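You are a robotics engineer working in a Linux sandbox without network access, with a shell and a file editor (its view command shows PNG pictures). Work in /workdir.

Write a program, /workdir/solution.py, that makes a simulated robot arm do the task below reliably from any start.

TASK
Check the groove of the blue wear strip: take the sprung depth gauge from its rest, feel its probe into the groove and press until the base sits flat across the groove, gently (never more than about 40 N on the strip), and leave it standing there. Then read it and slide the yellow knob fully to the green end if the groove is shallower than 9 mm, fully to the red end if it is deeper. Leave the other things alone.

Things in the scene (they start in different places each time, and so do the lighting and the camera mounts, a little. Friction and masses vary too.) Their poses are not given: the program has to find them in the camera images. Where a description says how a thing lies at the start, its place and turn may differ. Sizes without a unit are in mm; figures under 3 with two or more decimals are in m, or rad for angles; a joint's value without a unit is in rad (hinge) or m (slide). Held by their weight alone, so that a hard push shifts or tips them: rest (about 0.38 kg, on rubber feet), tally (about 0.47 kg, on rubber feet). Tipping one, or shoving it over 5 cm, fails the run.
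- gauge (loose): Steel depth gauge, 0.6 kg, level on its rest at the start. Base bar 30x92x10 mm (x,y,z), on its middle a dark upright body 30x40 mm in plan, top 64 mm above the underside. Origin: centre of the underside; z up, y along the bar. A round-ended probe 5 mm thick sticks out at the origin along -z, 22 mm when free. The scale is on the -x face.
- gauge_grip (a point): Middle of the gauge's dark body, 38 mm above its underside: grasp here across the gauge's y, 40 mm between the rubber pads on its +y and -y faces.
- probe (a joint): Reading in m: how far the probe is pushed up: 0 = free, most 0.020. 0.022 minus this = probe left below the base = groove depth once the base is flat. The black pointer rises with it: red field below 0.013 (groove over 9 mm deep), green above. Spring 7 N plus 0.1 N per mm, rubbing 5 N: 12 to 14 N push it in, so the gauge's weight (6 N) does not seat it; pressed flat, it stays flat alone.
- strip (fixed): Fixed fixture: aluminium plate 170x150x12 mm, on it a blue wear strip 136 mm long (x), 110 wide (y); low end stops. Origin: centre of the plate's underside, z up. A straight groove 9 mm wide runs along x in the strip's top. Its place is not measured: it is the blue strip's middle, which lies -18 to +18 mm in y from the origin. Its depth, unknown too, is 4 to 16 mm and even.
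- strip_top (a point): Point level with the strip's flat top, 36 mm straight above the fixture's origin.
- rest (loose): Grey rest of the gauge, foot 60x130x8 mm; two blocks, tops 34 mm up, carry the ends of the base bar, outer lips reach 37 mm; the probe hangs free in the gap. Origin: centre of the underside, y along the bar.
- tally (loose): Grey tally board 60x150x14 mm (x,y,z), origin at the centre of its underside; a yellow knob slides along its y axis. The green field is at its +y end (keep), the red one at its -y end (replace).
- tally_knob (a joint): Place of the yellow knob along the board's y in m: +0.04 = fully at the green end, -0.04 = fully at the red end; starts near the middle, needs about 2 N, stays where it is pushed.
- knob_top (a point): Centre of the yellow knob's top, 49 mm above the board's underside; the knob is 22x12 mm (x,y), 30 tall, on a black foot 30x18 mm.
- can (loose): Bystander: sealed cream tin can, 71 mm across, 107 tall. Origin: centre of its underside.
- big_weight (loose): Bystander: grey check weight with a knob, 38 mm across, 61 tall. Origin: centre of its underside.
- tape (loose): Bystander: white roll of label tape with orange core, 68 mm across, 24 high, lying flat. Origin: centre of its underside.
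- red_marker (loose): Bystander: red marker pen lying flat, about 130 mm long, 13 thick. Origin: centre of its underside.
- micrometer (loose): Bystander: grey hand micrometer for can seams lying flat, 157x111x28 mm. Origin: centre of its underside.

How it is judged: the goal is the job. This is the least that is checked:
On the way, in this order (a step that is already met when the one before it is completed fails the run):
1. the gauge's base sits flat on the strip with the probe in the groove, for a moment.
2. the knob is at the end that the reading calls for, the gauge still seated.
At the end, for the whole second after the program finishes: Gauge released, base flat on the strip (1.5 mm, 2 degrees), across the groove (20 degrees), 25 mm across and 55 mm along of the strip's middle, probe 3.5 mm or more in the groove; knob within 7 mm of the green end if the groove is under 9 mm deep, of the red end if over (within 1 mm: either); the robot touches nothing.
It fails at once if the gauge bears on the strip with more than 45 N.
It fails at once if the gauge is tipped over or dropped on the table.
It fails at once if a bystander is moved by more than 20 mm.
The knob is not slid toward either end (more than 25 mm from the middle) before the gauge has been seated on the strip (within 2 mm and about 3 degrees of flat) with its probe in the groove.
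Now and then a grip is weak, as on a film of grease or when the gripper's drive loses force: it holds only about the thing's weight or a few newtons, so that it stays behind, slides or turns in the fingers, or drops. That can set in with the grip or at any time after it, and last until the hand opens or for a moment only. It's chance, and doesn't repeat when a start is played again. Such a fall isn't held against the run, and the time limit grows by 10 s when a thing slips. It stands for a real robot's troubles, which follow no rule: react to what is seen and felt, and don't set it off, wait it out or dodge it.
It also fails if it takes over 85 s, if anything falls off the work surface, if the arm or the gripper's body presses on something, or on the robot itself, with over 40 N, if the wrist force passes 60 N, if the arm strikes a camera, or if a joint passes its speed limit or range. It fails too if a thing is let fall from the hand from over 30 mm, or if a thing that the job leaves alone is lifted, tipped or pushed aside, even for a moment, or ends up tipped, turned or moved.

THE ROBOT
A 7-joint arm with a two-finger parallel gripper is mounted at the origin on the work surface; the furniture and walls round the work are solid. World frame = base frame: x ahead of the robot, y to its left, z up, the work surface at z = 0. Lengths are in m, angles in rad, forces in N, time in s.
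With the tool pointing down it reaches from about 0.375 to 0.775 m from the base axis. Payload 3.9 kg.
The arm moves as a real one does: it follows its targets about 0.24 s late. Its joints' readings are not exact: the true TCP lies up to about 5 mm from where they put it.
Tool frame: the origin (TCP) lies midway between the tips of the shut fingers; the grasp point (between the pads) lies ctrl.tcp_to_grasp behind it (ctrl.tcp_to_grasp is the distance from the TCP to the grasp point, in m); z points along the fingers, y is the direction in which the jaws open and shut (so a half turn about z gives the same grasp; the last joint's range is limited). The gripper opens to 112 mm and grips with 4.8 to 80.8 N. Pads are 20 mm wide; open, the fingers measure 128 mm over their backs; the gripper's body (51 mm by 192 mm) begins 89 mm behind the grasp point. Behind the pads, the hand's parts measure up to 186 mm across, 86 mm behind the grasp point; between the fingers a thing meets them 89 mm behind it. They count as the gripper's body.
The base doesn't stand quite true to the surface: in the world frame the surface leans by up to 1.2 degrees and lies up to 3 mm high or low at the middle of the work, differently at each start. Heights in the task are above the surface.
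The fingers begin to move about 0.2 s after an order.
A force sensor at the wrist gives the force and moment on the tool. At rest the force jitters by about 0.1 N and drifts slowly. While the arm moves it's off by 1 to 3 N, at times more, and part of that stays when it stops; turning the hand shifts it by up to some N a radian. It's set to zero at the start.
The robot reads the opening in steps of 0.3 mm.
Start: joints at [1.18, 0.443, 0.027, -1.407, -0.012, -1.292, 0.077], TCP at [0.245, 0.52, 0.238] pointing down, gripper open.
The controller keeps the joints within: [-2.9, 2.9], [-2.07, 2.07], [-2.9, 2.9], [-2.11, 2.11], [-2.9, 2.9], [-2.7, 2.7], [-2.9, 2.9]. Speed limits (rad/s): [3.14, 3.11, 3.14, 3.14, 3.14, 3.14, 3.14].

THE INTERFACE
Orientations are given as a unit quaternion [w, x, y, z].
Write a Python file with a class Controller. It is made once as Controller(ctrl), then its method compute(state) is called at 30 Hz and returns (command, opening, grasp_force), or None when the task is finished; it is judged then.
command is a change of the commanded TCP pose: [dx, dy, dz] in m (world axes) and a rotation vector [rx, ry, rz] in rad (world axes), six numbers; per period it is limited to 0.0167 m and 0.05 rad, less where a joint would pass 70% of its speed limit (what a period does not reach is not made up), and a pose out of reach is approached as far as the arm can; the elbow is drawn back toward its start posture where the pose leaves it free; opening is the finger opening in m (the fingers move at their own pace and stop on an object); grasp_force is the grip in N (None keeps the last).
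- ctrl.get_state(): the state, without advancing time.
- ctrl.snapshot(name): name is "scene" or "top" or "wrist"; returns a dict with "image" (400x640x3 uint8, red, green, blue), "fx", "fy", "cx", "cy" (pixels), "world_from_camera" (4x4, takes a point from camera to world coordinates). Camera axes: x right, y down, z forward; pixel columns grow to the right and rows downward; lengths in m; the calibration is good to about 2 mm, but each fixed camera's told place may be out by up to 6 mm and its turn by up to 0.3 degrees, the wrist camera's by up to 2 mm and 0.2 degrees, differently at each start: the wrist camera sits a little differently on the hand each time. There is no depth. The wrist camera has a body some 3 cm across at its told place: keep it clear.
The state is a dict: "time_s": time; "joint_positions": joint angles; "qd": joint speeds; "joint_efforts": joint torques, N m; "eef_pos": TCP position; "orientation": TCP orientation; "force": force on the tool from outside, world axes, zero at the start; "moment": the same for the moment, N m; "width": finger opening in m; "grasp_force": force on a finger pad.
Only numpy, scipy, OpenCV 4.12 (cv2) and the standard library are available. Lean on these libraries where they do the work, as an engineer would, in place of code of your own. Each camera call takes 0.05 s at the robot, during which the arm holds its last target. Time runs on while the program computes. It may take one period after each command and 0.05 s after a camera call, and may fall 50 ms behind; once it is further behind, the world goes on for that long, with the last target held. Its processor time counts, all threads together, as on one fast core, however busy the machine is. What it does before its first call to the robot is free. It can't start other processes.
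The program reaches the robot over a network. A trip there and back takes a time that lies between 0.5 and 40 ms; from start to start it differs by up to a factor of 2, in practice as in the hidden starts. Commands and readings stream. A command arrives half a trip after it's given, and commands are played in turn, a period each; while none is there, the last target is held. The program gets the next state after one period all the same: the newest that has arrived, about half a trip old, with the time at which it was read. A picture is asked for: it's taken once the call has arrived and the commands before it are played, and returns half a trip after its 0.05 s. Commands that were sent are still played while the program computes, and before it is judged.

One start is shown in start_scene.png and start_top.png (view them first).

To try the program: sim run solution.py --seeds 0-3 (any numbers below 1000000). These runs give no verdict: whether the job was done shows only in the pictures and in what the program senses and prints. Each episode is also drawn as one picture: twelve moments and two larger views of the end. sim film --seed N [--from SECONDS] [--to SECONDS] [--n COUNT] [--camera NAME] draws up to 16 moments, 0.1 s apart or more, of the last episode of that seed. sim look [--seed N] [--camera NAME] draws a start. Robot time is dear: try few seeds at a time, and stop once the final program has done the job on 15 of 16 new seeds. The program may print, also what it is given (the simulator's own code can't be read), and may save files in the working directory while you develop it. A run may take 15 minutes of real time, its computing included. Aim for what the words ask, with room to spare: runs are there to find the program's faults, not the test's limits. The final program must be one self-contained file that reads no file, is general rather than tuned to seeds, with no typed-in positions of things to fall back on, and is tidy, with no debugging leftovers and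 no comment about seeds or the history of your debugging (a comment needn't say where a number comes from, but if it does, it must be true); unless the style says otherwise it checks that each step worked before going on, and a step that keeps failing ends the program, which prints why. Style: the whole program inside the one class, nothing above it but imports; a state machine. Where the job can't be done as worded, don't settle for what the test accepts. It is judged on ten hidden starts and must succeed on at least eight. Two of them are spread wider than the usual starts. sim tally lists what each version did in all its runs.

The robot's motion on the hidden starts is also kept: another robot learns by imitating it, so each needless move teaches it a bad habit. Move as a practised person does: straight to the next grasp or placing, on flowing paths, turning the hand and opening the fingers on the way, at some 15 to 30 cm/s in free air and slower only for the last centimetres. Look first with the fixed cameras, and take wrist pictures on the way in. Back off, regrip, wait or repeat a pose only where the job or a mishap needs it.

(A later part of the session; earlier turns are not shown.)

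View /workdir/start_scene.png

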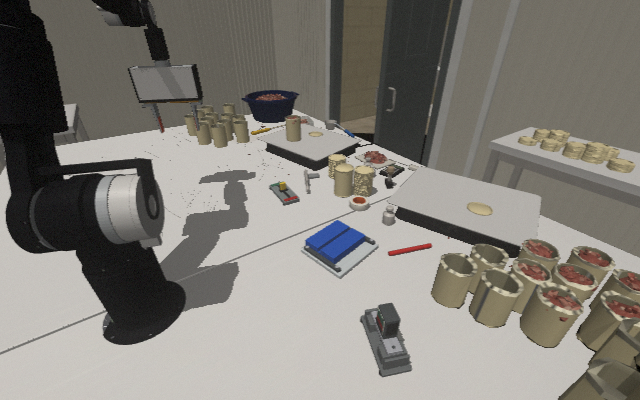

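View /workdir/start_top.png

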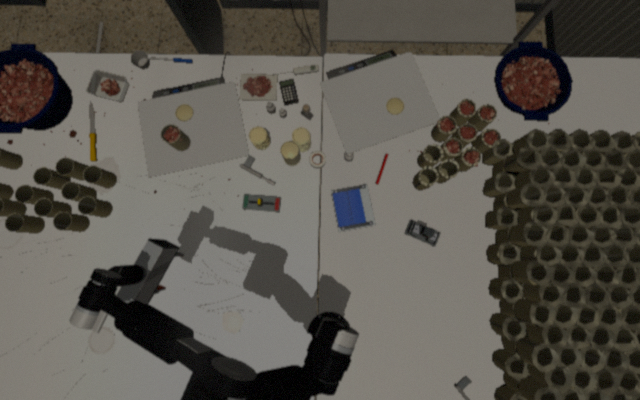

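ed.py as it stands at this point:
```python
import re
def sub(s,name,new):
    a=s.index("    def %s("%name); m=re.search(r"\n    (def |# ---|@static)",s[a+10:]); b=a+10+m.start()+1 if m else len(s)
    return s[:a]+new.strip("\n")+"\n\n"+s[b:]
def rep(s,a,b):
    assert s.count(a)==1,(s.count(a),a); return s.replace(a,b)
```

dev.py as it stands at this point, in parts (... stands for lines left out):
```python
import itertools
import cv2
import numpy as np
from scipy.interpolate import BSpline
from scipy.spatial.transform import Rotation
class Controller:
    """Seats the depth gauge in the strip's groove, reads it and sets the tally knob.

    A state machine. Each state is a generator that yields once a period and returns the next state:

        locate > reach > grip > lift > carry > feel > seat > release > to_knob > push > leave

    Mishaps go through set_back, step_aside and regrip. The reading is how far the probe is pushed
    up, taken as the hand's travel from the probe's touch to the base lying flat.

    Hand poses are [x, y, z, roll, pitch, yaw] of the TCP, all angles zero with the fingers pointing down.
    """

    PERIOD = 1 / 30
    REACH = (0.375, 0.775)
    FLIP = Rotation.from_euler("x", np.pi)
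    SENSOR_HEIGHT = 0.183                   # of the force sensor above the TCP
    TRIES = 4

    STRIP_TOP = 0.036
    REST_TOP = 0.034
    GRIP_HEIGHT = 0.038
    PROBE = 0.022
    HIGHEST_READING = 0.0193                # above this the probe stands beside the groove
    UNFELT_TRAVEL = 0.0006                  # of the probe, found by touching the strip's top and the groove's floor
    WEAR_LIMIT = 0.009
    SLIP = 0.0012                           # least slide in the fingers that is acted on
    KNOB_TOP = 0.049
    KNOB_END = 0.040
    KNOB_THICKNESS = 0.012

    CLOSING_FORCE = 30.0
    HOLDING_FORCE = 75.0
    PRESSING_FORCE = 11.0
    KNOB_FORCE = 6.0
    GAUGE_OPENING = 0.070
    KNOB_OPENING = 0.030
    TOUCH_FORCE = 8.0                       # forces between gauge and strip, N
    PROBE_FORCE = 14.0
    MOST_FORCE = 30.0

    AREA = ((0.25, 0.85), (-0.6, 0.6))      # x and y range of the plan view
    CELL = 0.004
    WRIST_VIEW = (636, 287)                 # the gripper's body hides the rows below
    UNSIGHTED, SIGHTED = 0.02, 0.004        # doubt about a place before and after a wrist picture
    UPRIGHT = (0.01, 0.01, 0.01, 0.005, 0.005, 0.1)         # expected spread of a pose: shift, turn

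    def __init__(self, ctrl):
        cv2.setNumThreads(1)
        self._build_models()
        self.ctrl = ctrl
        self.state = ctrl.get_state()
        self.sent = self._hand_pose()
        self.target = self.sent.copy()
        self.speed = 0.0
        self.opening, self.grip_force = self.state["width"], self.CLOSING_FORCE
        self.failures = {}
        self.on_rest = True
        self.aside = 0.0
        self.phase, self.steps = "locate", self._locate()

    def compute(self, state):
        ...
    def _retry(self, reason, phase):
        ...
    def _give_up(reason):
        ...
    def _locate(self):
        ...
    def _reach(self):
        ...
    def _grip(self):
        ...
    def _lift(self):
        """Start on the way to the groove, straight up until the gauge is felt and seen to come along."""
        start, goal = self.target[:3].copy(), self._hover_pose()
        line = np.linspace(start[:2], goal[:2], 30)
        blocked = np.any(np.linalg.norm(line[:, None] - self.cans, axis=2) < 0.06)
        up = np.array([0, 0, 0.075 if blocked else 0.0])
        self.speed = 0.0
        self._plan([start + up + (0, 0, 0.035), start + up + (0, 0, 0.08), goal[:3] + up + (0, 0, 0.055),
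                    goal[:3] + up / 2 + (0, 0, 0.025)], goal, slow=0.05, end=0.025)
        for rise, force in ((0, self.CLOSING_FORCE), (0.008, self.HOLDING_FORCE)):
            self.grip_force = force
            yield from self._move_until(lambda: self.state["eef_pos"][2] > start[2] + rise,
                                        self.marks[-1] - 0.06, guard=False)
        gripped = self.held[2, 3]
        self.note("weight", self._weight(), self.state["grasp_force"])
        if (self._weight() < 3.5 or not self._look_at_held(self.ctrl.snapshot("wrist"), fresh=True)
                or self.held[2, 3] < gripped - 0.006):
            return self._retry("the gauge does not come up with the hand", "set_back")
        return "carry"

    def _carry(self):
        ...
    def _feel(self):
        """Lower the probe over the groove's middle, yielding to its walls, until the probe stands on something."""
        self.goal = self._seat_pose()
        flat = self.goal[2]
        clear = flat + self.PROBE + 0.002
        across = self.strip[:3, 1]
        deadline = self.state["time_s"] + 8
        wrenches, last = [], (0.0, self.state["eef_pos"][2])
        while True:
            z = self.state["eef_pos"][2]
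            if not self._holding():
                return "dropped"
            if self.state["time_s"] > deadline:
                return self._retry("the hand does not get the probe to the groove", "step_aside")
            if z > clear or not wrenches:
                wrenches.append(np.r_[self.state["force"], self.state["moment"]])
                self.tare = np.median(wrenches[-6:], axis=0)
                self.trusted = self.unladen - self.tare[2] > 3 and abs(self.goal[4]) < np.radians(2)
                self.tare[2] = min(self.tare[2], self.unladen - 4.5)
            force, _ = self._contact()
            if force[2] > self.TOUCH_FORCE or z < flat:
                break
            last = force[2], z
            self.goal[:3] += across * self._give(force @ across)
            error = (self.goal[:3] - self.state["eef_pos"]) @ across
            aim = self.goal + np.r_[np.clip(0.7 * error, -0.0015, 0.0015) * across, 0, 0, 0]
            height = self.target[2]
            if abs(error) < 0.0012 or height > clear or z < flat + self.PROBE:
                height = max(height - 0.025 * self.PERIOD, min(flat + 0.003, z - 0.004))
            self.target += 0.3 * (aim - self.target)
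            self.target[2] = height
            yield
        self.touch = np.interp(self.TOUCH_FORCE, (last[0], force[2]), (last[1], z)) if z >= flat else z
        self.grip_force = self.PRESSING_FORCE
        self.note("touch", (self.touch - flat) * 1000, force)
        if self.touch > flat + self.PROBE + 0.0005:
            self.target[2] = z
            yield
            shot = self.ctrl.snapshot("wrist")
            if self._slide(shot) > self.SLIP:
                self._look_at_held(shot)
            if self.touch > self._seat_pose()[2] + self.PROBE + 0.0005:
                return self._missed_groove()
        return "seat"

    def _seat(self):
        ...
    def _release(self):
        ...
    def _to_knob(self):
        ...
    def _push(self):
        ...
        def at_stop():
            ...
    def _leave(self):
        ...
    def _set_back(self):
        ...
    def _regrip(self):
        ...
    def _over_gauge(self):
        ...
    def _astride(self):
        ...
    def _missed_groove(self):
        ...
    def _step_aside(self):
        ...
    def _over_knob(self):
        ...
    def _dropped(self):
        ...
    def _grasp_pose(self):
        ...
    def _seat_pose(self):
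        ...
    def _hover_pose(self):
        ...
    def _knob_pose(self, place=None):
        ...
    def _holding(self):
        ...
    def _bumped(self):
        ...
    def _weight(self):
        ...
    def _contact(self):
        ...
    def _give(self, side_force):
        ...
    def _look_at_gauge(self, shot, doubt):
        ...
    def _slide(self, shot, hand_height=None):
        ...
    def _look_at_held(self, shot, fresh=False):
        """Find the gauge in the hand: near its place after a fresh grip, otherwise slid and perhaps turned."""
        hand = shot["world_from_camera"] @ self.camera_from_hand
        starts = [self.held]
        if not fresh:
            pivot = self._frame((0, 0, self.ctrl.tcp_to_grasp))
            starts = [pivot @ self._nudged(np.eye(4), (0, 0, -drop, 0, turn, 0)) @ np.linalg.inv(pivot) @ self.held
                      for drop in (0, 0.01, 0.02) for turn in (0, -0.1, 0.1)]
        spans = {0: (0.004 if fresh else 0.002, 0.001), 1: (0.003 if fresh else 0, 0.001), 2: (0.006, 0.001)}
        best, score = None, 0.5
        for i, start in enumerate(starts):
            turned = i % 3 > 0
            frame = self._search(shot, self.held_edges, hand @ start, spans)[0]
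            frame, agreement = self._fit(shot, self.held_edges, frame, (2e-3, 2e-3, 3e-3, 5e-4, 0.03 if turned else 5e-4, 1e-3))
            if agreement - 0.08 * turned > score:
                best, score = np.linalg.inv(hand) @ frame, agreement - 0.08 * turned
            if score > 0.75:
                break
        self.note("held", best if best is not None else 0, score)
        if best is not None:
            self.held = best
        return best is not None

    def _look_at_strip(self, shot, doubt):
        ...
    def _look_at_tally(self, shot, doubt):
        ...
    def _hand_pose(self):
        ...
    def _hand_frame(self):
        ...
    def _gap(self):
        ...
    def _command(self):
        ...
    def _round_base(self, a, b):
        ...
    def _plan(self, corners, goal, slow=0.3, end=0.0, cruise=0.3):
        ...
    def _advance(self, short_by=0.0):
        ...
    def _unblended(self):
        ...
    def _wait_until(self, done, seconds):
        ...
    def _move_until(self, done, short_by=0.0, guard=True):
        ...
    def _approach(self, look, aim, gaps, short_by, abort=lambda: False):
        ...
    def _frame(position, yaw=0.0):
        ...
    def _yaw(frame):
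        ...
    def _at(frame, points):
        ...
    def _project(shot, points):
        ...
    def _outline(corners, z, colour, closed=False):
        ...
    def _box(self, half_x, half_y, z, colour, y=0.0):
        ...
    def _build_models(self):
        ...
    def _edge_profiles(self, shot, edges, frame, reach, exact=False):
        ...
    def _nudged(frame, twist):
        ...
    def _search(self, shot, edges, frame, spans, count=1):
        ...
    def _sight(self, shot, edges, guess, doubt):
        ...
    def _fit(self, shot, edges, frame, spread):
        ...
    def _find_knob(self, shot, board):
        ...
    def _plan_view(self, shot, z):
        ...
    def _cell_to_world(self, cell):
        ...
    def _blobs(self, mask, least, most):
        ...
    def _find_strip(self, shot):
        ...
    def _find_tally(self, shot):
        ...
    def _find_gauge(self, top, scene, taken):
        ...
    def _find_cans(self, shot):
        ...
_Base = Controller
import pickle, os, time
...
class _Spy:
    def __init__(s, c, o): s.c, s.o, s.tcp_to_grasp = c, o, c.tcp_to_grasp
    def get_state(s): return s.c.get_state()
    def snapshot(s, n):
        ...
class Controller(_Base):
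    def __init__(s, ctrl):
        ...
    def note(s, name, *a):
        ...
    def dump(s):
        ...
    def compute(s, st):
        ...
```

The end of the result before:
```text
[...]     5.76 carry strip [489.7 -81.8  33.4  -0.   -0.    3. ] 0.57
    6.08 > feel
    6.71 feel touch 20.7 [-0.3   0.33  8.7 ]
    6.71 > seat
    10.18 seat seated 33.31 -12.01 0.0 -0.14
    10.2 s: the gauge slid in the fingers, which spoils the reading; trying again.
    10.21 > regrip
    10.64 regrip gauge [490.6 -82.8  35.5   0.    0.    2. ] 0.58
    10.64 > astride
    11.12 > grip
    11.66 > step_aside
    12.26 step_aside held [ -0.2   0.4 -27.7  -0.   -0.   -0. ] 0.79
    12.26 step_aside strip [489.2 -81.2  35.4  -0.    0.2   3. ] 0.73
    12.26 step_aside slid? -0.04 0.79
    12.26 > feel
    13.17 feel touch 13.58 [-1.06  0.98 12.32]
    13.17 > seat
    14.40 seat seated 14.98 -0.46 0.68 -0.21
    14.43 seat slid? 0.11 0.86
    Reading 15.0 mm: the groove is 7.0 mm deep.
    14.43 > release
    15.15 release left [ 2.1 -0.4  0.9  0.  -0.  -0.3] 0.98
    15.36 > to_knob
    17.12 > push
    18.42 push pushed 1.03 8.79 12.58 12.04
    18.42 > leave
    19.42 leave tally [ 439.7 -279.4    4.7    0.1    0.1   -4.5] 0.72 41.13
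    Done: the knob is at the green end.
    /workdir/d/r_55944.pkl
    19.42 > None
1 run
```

```bash
cd /workdir; python3 - <<'E'
from ed import *
s=open('head.part').read()
s=rep(s,'''    Mishaps go through set_back, step_aside and regrip. The reading is how far the probe is pushed
    up, taken as the hand's travel from the probe's touch to the base lying flat.
''','''    Mishaps go through set_back, dropped, regrip, over_gauge, astride, step_aside and over_knob.
    The reading is how far the probe is pushed up, taken as the hand's travel from the probe's touch
    to the base lying flat.
''')
s=rep(s,'''        for rise, force in ((0, self.CLOSING_FORCE), (0.008, self.HOLDING_FORCE)):
            self.grip_force = force
            yield from self._move_until(lambda: self.state["eef_pos"][2] > start[2] + rise,
                                        self.marks[-1] - 0.06, guard=False)
''','''        beyond_check = self.marks[-1] - 0.06
        yield from self._move_until(lambda: self.state["eef_pos"][2] > start[2], beyond_check, guard=False)
        self.grip_force = self.HOLDING_FORCE
        yield from self._move_until(lambda: self.state["eef_pos"][2] > start[2] + 0.008, beyond_check, guard=False)
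''')
s=rep(s,'''        blocked = np.any(np.linalg.norm(line[:, None] - self.cans, axis=2) < 0.06)
        up = np.array([0, 0, 0.075 if blocked else 0.0])
''','''        can_in_the_way = np.any(np.linalg.norm(line[:, None] - self.cans, axis=2) < 0.06)
        up = np.array([0, 0, 0.075 if can_in_the_way else 0.0])
''')
s=rep(s,'''            frame, agreement = self._fit(shot, self.held_edges, frame, (2e-3, 2e-3, 3e-3, 5e-4, 0.03 if turned else 5e-4, 1e-3))
''','''            spread = (2e-3, 2e-3, 3e-3, 5e-4, 0.03 if turned else 5e-4, 1e-3)
            frame, agreement = self._fit(shot, self.held_edges, frame, spread)
''')
s=rep(s,'''    UNFELT_TRAVEL = 0.0006                  # of the probe, found by touching the strip's top and the groove's floor
''','''    UNFELT_TRAVEL = 0.0006                  # part of the probe's travel that the felt reading misses
''')
s=rep(s,'''    PRESSING_FORCE = 11.0
''','''    PRESSING_FORCE = 11.0
''')
s=rep(s,'''    CLOSING_FORCE = 30.0
''','''    CLOSING_FORCE = 30.0                    # grips, N
''')
s=rep(s,'''    GAUGE_OPENING = 0.070
    KNOB_OPENING = 0.030
    TOUCH_FORCE = 8.0                       # forces between gauge and strip, N
    PROBE_FORCE = 14.0
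    MOST_FORCE = 30.0
''','''    TOUCH_FORCE = 8.0                       # forces between gauge and strip, N
    PROBE_FORCE = 14.0
    MOST_FORCE = 30.0
    GAUGE_OPENING = 0.070
    KNOB_OPENING = 0.030
''')
s=rep(s,'''        self.on_rest = True
        self.aside = 0.0
''','''        self.on_rest = True
        self.aside = 0.0                    # where the groove is tried, across the strip from its middle
''')
s=rep(s,'''                self.trusted = self.unladen''','''                # A gauge that is turned in the fingers, or already carried by the strip, gives no true reading.
                self.trusted = self.unladen''')
open('head.part','w').write(s)
E
cat > build.sh <<'E'
cat head.part vis.part | grep -v "^ *self\.note(\|^ *self\.extra = " > solution.py
E
sh build.sh; python3 -m pyflakes solution.py 2>&1 | head; awk 'length>120{print FNR": "length}' solution.py; wc -l solution.py; python3 -c "
import re;s=open('solution.py').read()
for n in set(re.findall(r'^    ([A-Z_]+)[ ,]',s,re.M)+re.findall(r'def (_\w+)',s)):
    if len(re.findall(r'\b'+n+r'\b',s))<2 and '\"'+n[1:]+'\"' not in s: print('unused',n)"
grep -n "note\|extra\|seed" solution.py; sim run solution.py --seeds 100-115
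```

```text
821 solution.py
unused __init__
seed 100: ran (14.49 s)
  peaks (forces smoothed over 0.04 s; joint_speed as a share of its limit): {'wrist_N': 23.92, 'joint_speed': 0.3}
  printed:
    Reading 12.2 mm: the groove is 9.8 mm deep.
    Done: the knob is at the red end.
seed 101: ran (16.56 s)
  peaks (forces smoothed over 0.04 s; joint_speed as a share of its limit): {'wrist_N': 21.28, 'joint_speed': 0.23}
  printed:
    Reading 10.1 mm: the groove is 11.9 mm deep.
    Done: the knob is at the red end.
seed 102: ran (17.03 s)
  peaks (forces smoothed over 0.04 s; joint_speed as a share of its limit): {'wrist_N': 15.43, 'joint_speed': 0.23}
  printed:
    Reading 8.1 mm: the groove is 13.9 mm deep.
    Done: the knob is at the red end.
seed 103: ran (17.06 s, 0.06 s of it while the program computed)
  peaks (forces smoothed over 0.04 s; joint_speed as a share of its limit): {'wrist_N': 24.46, 'joint_speed': 0.21}
  printed:
    4.0 s: the gauge does not come up with the hand; trying again.
    4.5 s: the gauge slipped out of the fingers; trying again.
    Reading 6.9 mm: the groove is 15.1 mm deep.
    Done: the knob is at the red end.
seed 104: ran (14.62 s)
  peaks (forces smoothed over 0.04 s; joint_speed as a share of its limit): {'wrist_N': 21.95, 'joint_speed': 0.21}
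  printed:
    Reading 13.9 mm: the groove is 8.1 mm deep.
    Done: the knob is at the green end.
seed 105: ran (17.17 s)
  peaks (forces smoothed over 0.04 s; joint_speed as a share of its limit): {'wrist_N': 21.56, 'joint_speed': 0.22}
  printed:
    Reading 12.1 mm: the groove is 9.9 mm deep.
    Done: the knob is at the red end.
seed 106: ran (14.74 s)
  peaks (forces smoothed over 0.04 s; joint_speed as a share of its limit): {'wrist_N': 17.63, 'joint_speed': 0.34}
  printed:
    Reading 11.2 mm: the groove is 10.8 mm deep.
    Done: the knob is at the red end.
seed 107: ran (16.15 s)
  peaks (forces smoothed over 0.04 s; joint_speed as a share of its limit): {'wrist_N': 25.24, 'joint_speed': 0.28}
  printed:
    Reading 10.0 mm: the groove is 12.0 mm deep.
    Done: the knob is at the red end.
seed 108: ran (16.7 s)
  peaks (forces smoothed over 0.04 s; joint_speed as a share of its limit): {'wrist_N': 24.54, 'joint_speed': 0.42}
  printed:
    Reading 8.8 mm: the groove is 13.2 mm deep.
    Done: the knob is at the red end.
seed 109: ran (15.12 s)
  peaks (forces smoothed over 0.04 s; joint_speed as a share of its limit): {'wrist_N': 23.19, 'joint_speed': 0.31}
  printed:
    Reading 15.6 mm: the groove is 6.4 mm deep.
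    Done: the knob is at the green end.
seed 110: ran (17.77 s, 0.11 s of it while the program computed)
  peaks (forces smoothed over 0.04 s; joint_speed as a share of its limit): {'wrist_N': 21.24, 'joint_speed': 0.18}
  printed:
    3.8 s: the gauge does not come up with the hand; trying again.
    4.2 s: the gauge slipped out of the fingers; trying again.
    Reading 14.7 mm: the groove is 7.3 mm deep.
    Done: the knob is at the green end.
seed 111: ran (14.5 s, 0.06 s of it while the program computed)
  peaks (forces smoothed over 0.04 s; joint_speed as a share of its limit): {'wrist_N': 16.08, 'joint_speed': 0.22}
  printed:
    Reading 13.3 mm: the groove is 8.7 mm deep.
    Done: the knob is at the green end.
seed 112: ran (14.02 s, 0.08 s of it while the program computed)
  peaks (forces smoothed over 0.04 s; joint_speed as a share of its limit): {'wrist_N': 24.58, 'joint_speed': 0.39}
  printed:
    Reading 15.8 mm: the groove is 6.2 mm deep.
    Done: the knob is at the green end.
seed 113: ran (16.18 s, 0.06 s of it while the program computed)
  peaks (forces smoothed over 0.04 s; joint_speed as a share of its limit): {'wrist_N': 18.14, 'joint_speed': 0.22}
  printed:
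    Reading 15.7 mm: the groove is 6.3 mm deep.
    Done: the knob is at the green end.
seed 114: ran (15.57 s)
  peaks (forces smoothed over 0.04 s; joint_speed as a share of its limit): {'wrist_N': 23.46, 'joint_speed': 0.3}
  printed:
    Reading 7.2 mm: the groove is 14.8 mm deep.
    Done: the knob is at the red end.
seed 115: ran (16.61 s, 0.07 s of it while the program computed)
  peaks (forces smoothed over 0.04 s; joint_speed as a share of its limit): {'wrist_N': 22.74, 'joint_speed': 0.23}
  printed:
    Reading 11.3 mm: the groove is 10.7 mm deep.
    Done: the knob is at the red end.
seed 100 drawn, picture: /workdir/pics/film_96_100.png
seed 101 drawn, picture: /workdir/pics/film_96_101.png
seed 102 drawn, picture: /workdir/pics/film_96_102.png
seed 103 drawn, picture: /workdir/pics/film_96_103.png
seed 104 drawn, picture: /workdir/pics/film_96_104.png
seed 105 drawn, picture: /workdir/pics/film_96_105.png
seed 106 drawn, picture: /workdir/pics/film_96_106.png
seed 107 drawn, picture: /workdir/pics/film_96_107.png
seed 108 drawn, picture: /workdir/pics/film_96_108.png
seed 109 drawn, picture: /workdir/pics/film_96_109.png
seed 110 drawn, picture: /workdir/pics/film_96_110.png
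seed 111 drawn, picture: /workdir/pics/film_96_111.png
seed 112 drawn, picture: /workdir/pics/film_96_112.png
seed 113 drawn, picture: /workdir/pics/film_96_113.png
seed 114 drawn, picture: /workdir/pics/film_96_114.png
seed 115 drawn, picture: /workdir/pics/film_96_115.png
16 run
```

```bash
cd /workdir; sim tally | tail -4; python3 -c "
import cv2;print(cv2.imread('pics/film_96_103.png').shape)"
```

View /workdir/pics/film_96_103.png

```text
version 16, emu.py: 1 runs, on seeds 35; peak wrist force 24 N, highest fall 0 mm, largest shift of a thing to be left alone 0 mm
version 17, emu.py: 1 runs, on seeds 33; peak wrist force 17 N, highest fall 0 mm, largest shift of a thing to be left alone 0 mm
version 18, emu.py: 1 runs, on seeds 30; peak wrist force 24 N, highest fall 0 mm, largest shift of a thing to be left alone 0 mm
version 19, solution.py as it stands: 16 runs, on seeds 100-115; peak wrist force 25 N, highest fall 0 mm, largest shift of a thing to be left alone 0 mm
(1125, 1200, 3)
```

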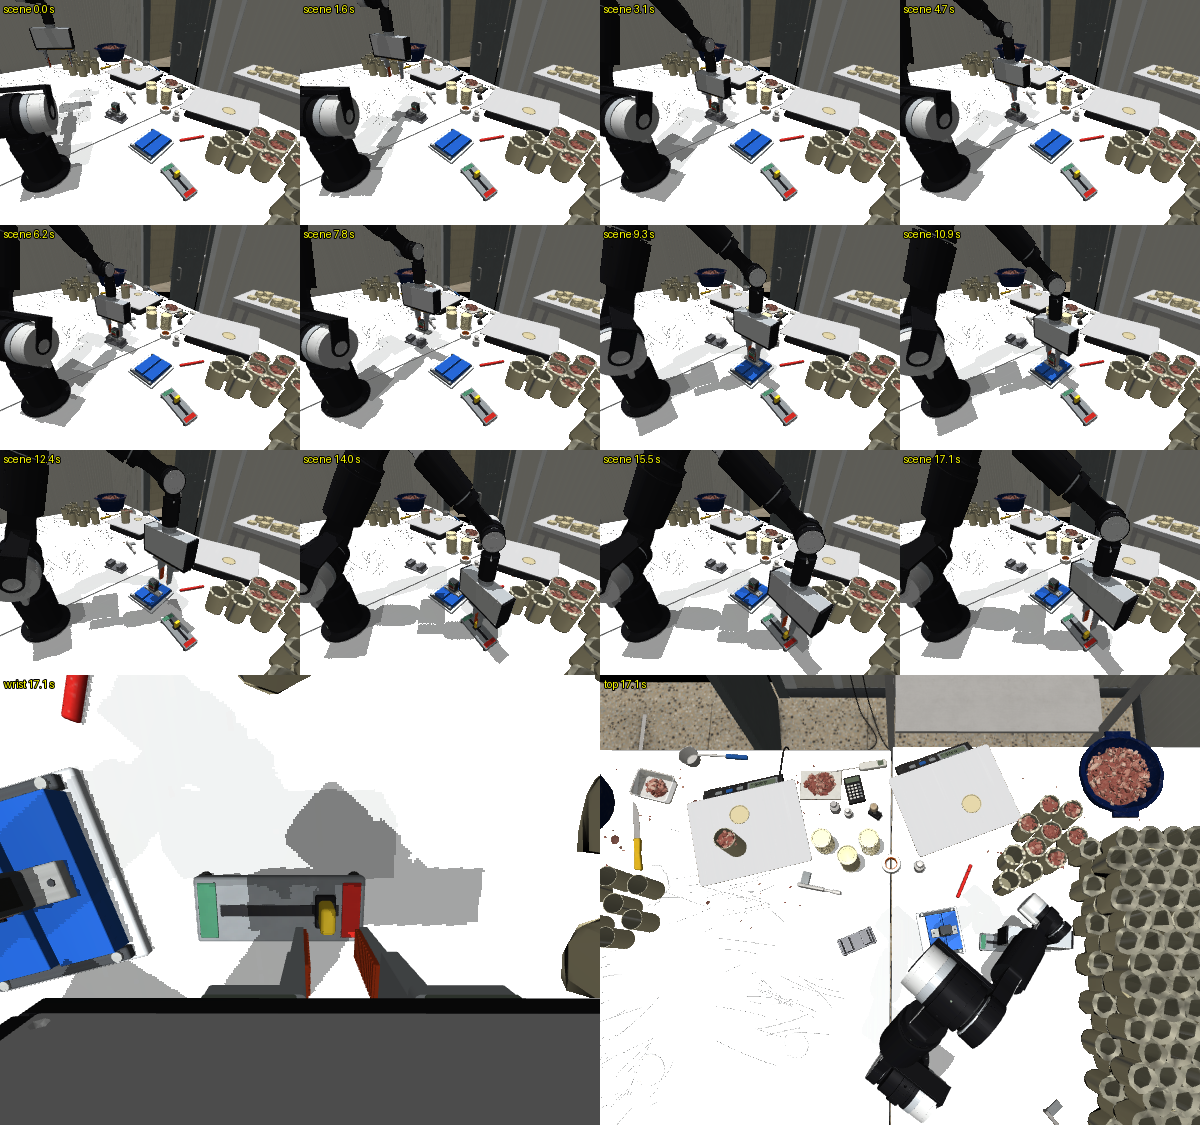

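```bash
cd /workdir; python3 - <<'E'
import cv2,numpy as np
for k in (0,1):
    T=[]
    for s in range(100+8*k,108+8*k):
        im=cv2.imread(f'pics/film_96_{s}.png')
        t=np.hstack([im[675:1000,:600],cv2.resize(im[510:675,990:1200],(414,325),interpolation=cv2.INTER_CUBIC)]).copy()
        cv2.putText(t,str(s),(480,30),0,1,(0,0,255),2);T.append(t)
    cv2.imwrite(f'pics/end{k}.png',np.vstack([np.hstack(T[i:i+2]) for i in range(0,8,2)]))
E
```

View /workdir/pics/end0.png

View /workdir/pics/end1.png

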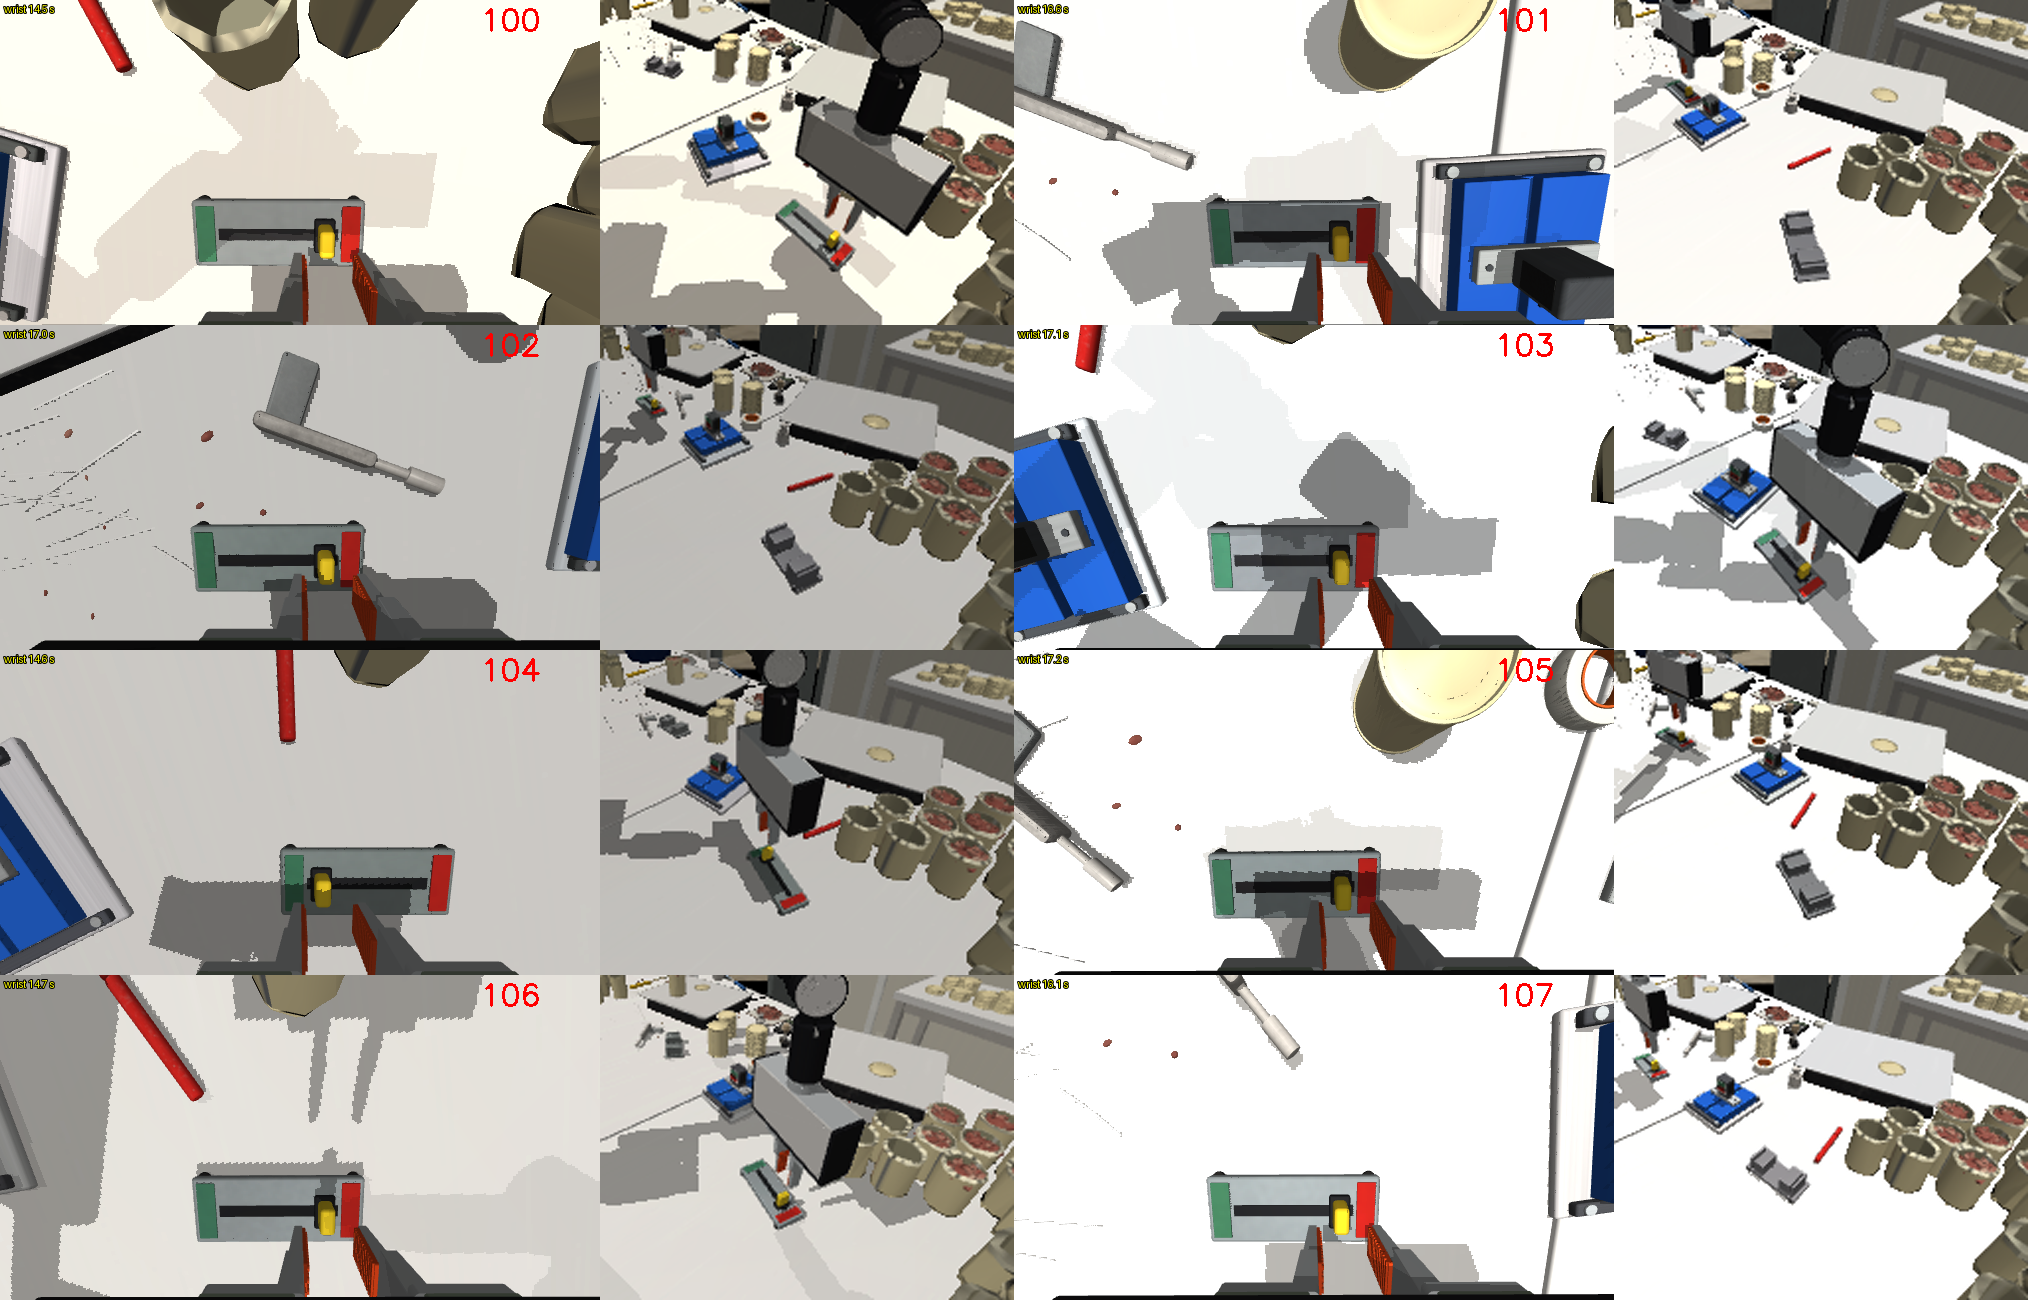

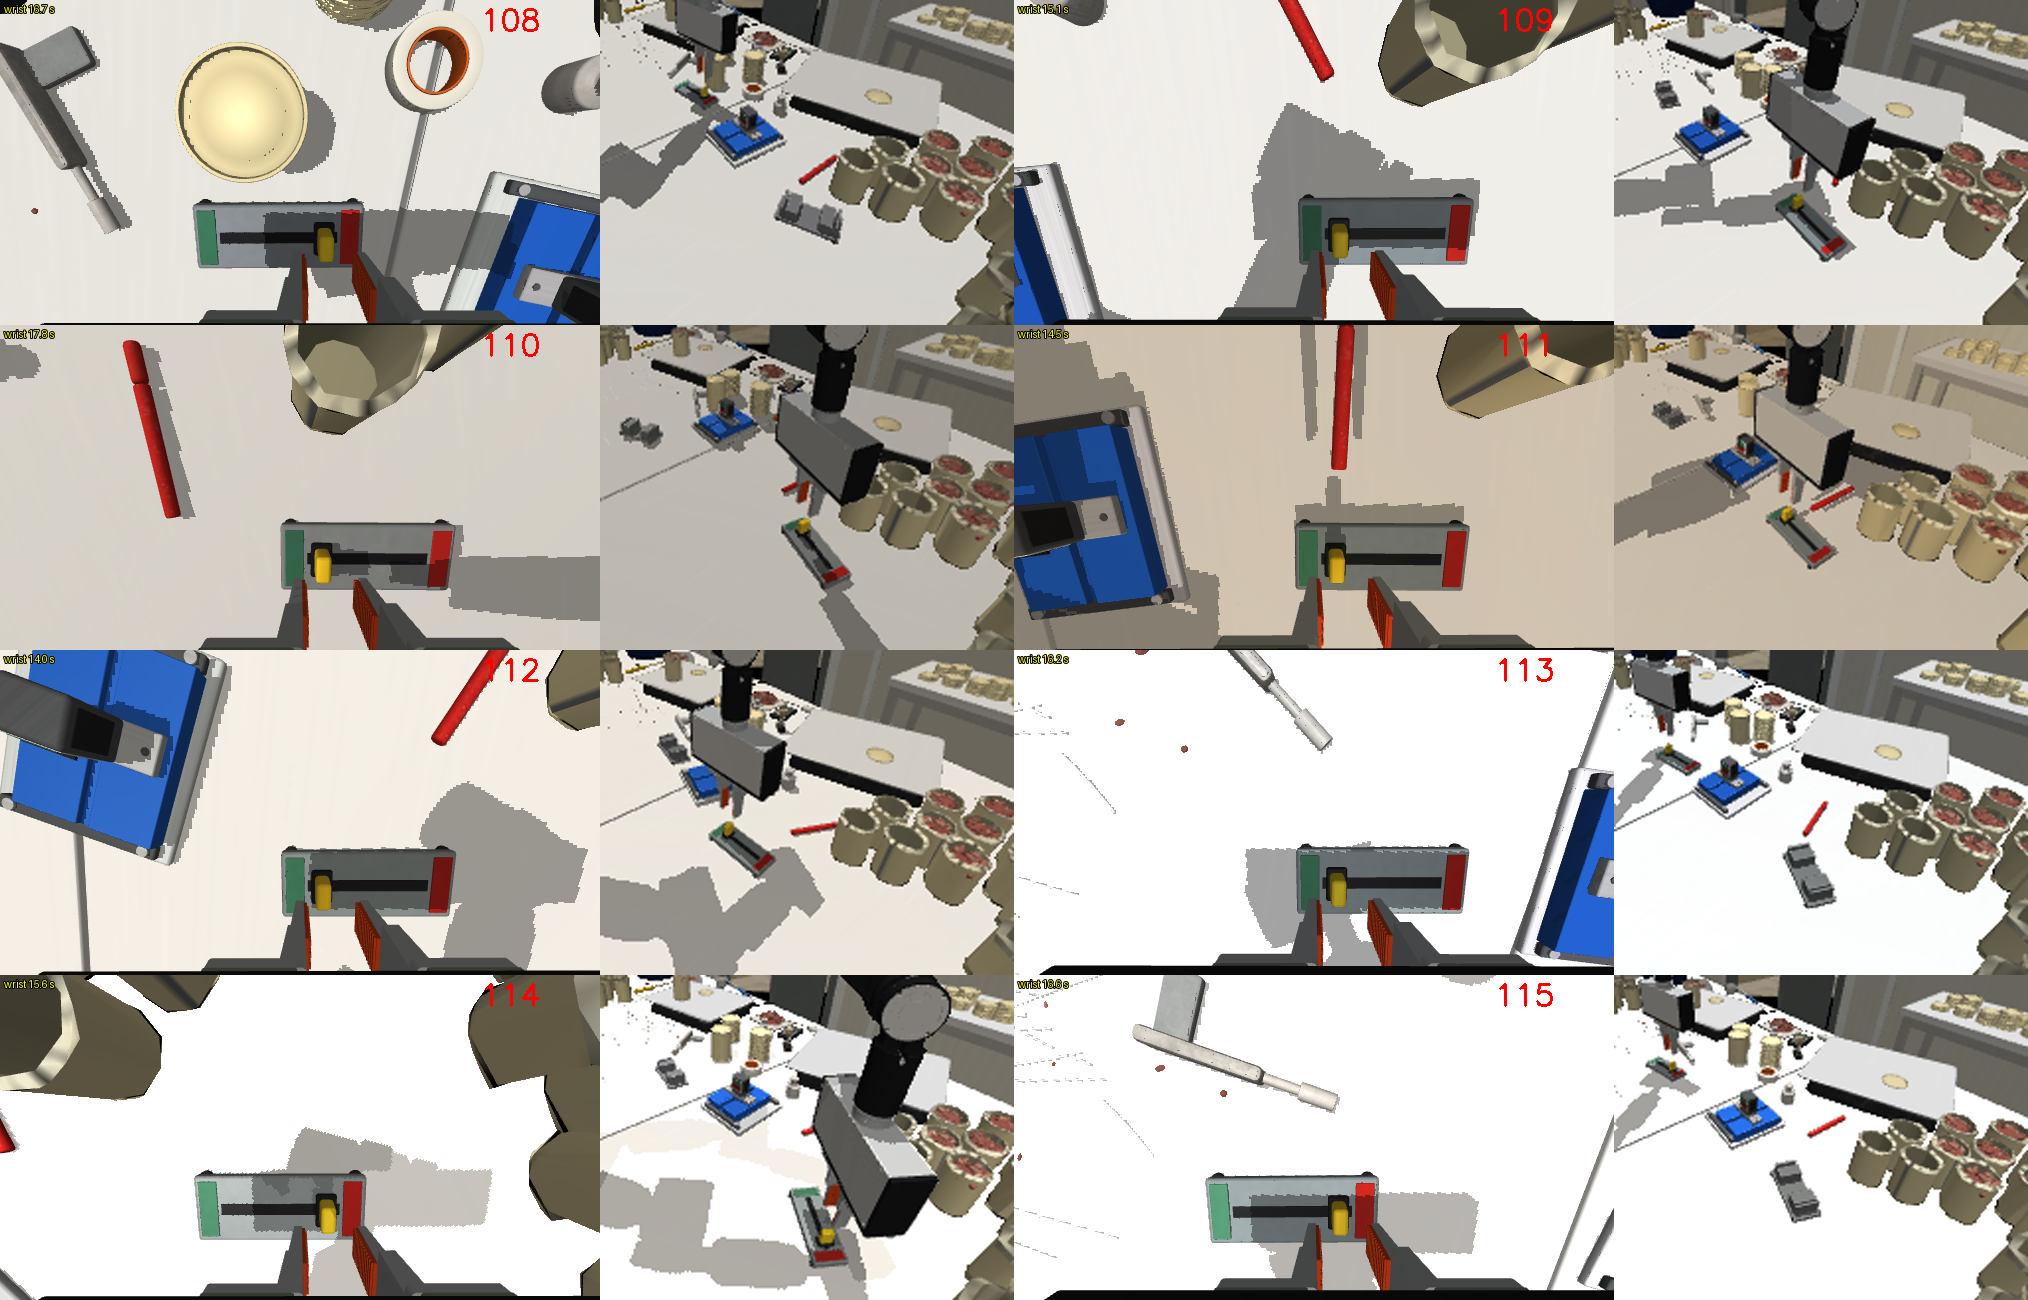

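```bash
cd /workdir; sed -n 1,75p solution.py; tail -5 solution.py; sim tally | tail -1
```

```text
import itertools

import cv2
import numpy as np
from scipy.interpolate import BSpline
from scipy.spatial.transform import Rotation


class Controller:
    """Seats the depth gauge in the strip's groove, reads it and sets the tally knob.

    A state machine. Each state is a generator that yields once a period and returns the next state:

        locate > reach > grip > lift > carry > feel > seat > release > to_knob > push > leave

    Mishaps go through set_back, dropped, regrip, over_gauge, astride, step_aside and over_knob.
    The reading is how far the probe is pushed up, taken as the hand's travel from the probe's touch
    to the base lying flat.

    Hand poses are [x, y, z, roll, pitch, yaw] of the TCP, all angles zero with the fingers pointing down.
    """

    PERIOD = 1 / 30
    REACH = (0.375, 0.775)
    FLIP = Rotation.from_euler("x", np.pi)
    SENSOR_HEIGHT = 0.183                   # of the force sensor above the TCP
    TRIES = 4

    STRIP_TOP = 0.036
    REST_TOP = 0.034
    GAUGE_HEIGHT = 0.064
    GRIP_HEIGHT = 0.038
    PROBE = 0.022
    HIGHEST_READING = 0.0193                # above this the probe stands beside the groove
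    UNFELT_TRAVEL = 0.0006                  # part of the probe's travel that the felt reading misses
    WEAR_LIMIT = 0.009
    SLIP = 0.0012                           # least slide in the fingers that is acted on
    KNOB_TOP = 0.049
    KNOB_END = 0.040
    KNOB_THICKNESS = 0.012

    CLOSING_FORCE = 30.0                    # grips, N
    HOLDING_FORCE = 75.0
    PRESSING_FORCE = 11.0
    KNOB_FORCE = 6.0
    TOUCH_FORCE = 8.0                       # forces between gauge and strip, N
    PROBE_FORCE = 14.0
    MOST_FORCE = 30.0
    GAUGE_OPENING = 0.070
    KNOB_OPENING = 0.030

    AREA = ((0.25, 0.85), (-0.6, 0.6))      # x and y range of the plan view
    CELL = 0.004
    WRIST_VIEW = (636, 287)                 # the gripper's body hides the rows below
    UNSIGHTED, SIGHTED = 0.02, 0.004        # doubt about a place before and after a wrist picture
    UPRIGHT = (0.01, 0.01, 0.01, 0.005, 0.005, 0.1)         # expected spread of a pose: shift, turn

    def __init__(self, ctrl):
        cv2.setNumThreads(1)
        self._build_models()
        self.ctrl = ctrl
        self.state = ctrl.get_state()
        self.sent = self._hand_pose()
        self.target = self.sent.copy()
        self.speed = 0.0
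        self.opening, self.grip_force = self.state["width"], self.CLOSING_FORCE
        self.failures = {}
        self.on_rest = True
        self.aside = 0.0                    # where the groove is tried, across the strip from its middle
        self.phase, self.steps = "locate", self._locate()

    def compute(self, state):
        self.state = state
        while self.phase:
            try:

    def _find_cans(self, shot):
        """World xy of the cream-coloured patches: the only things tall enough to catch a carried gauge."""
        red, green, blue = cv2.split(self._plan_view(shot, 0.06))
        return np.vstack([np.empty((0, 2)), *self._blobs(np.minimum(red, green) - blue > 0.08, 1200, np.inf)])
version 19, solution.py as it stands: 16 runs, on seeds 100-115; peak wrist force 25 N, highest fall 0 mm, largest shift of a thing to be left alone 0 mm
```

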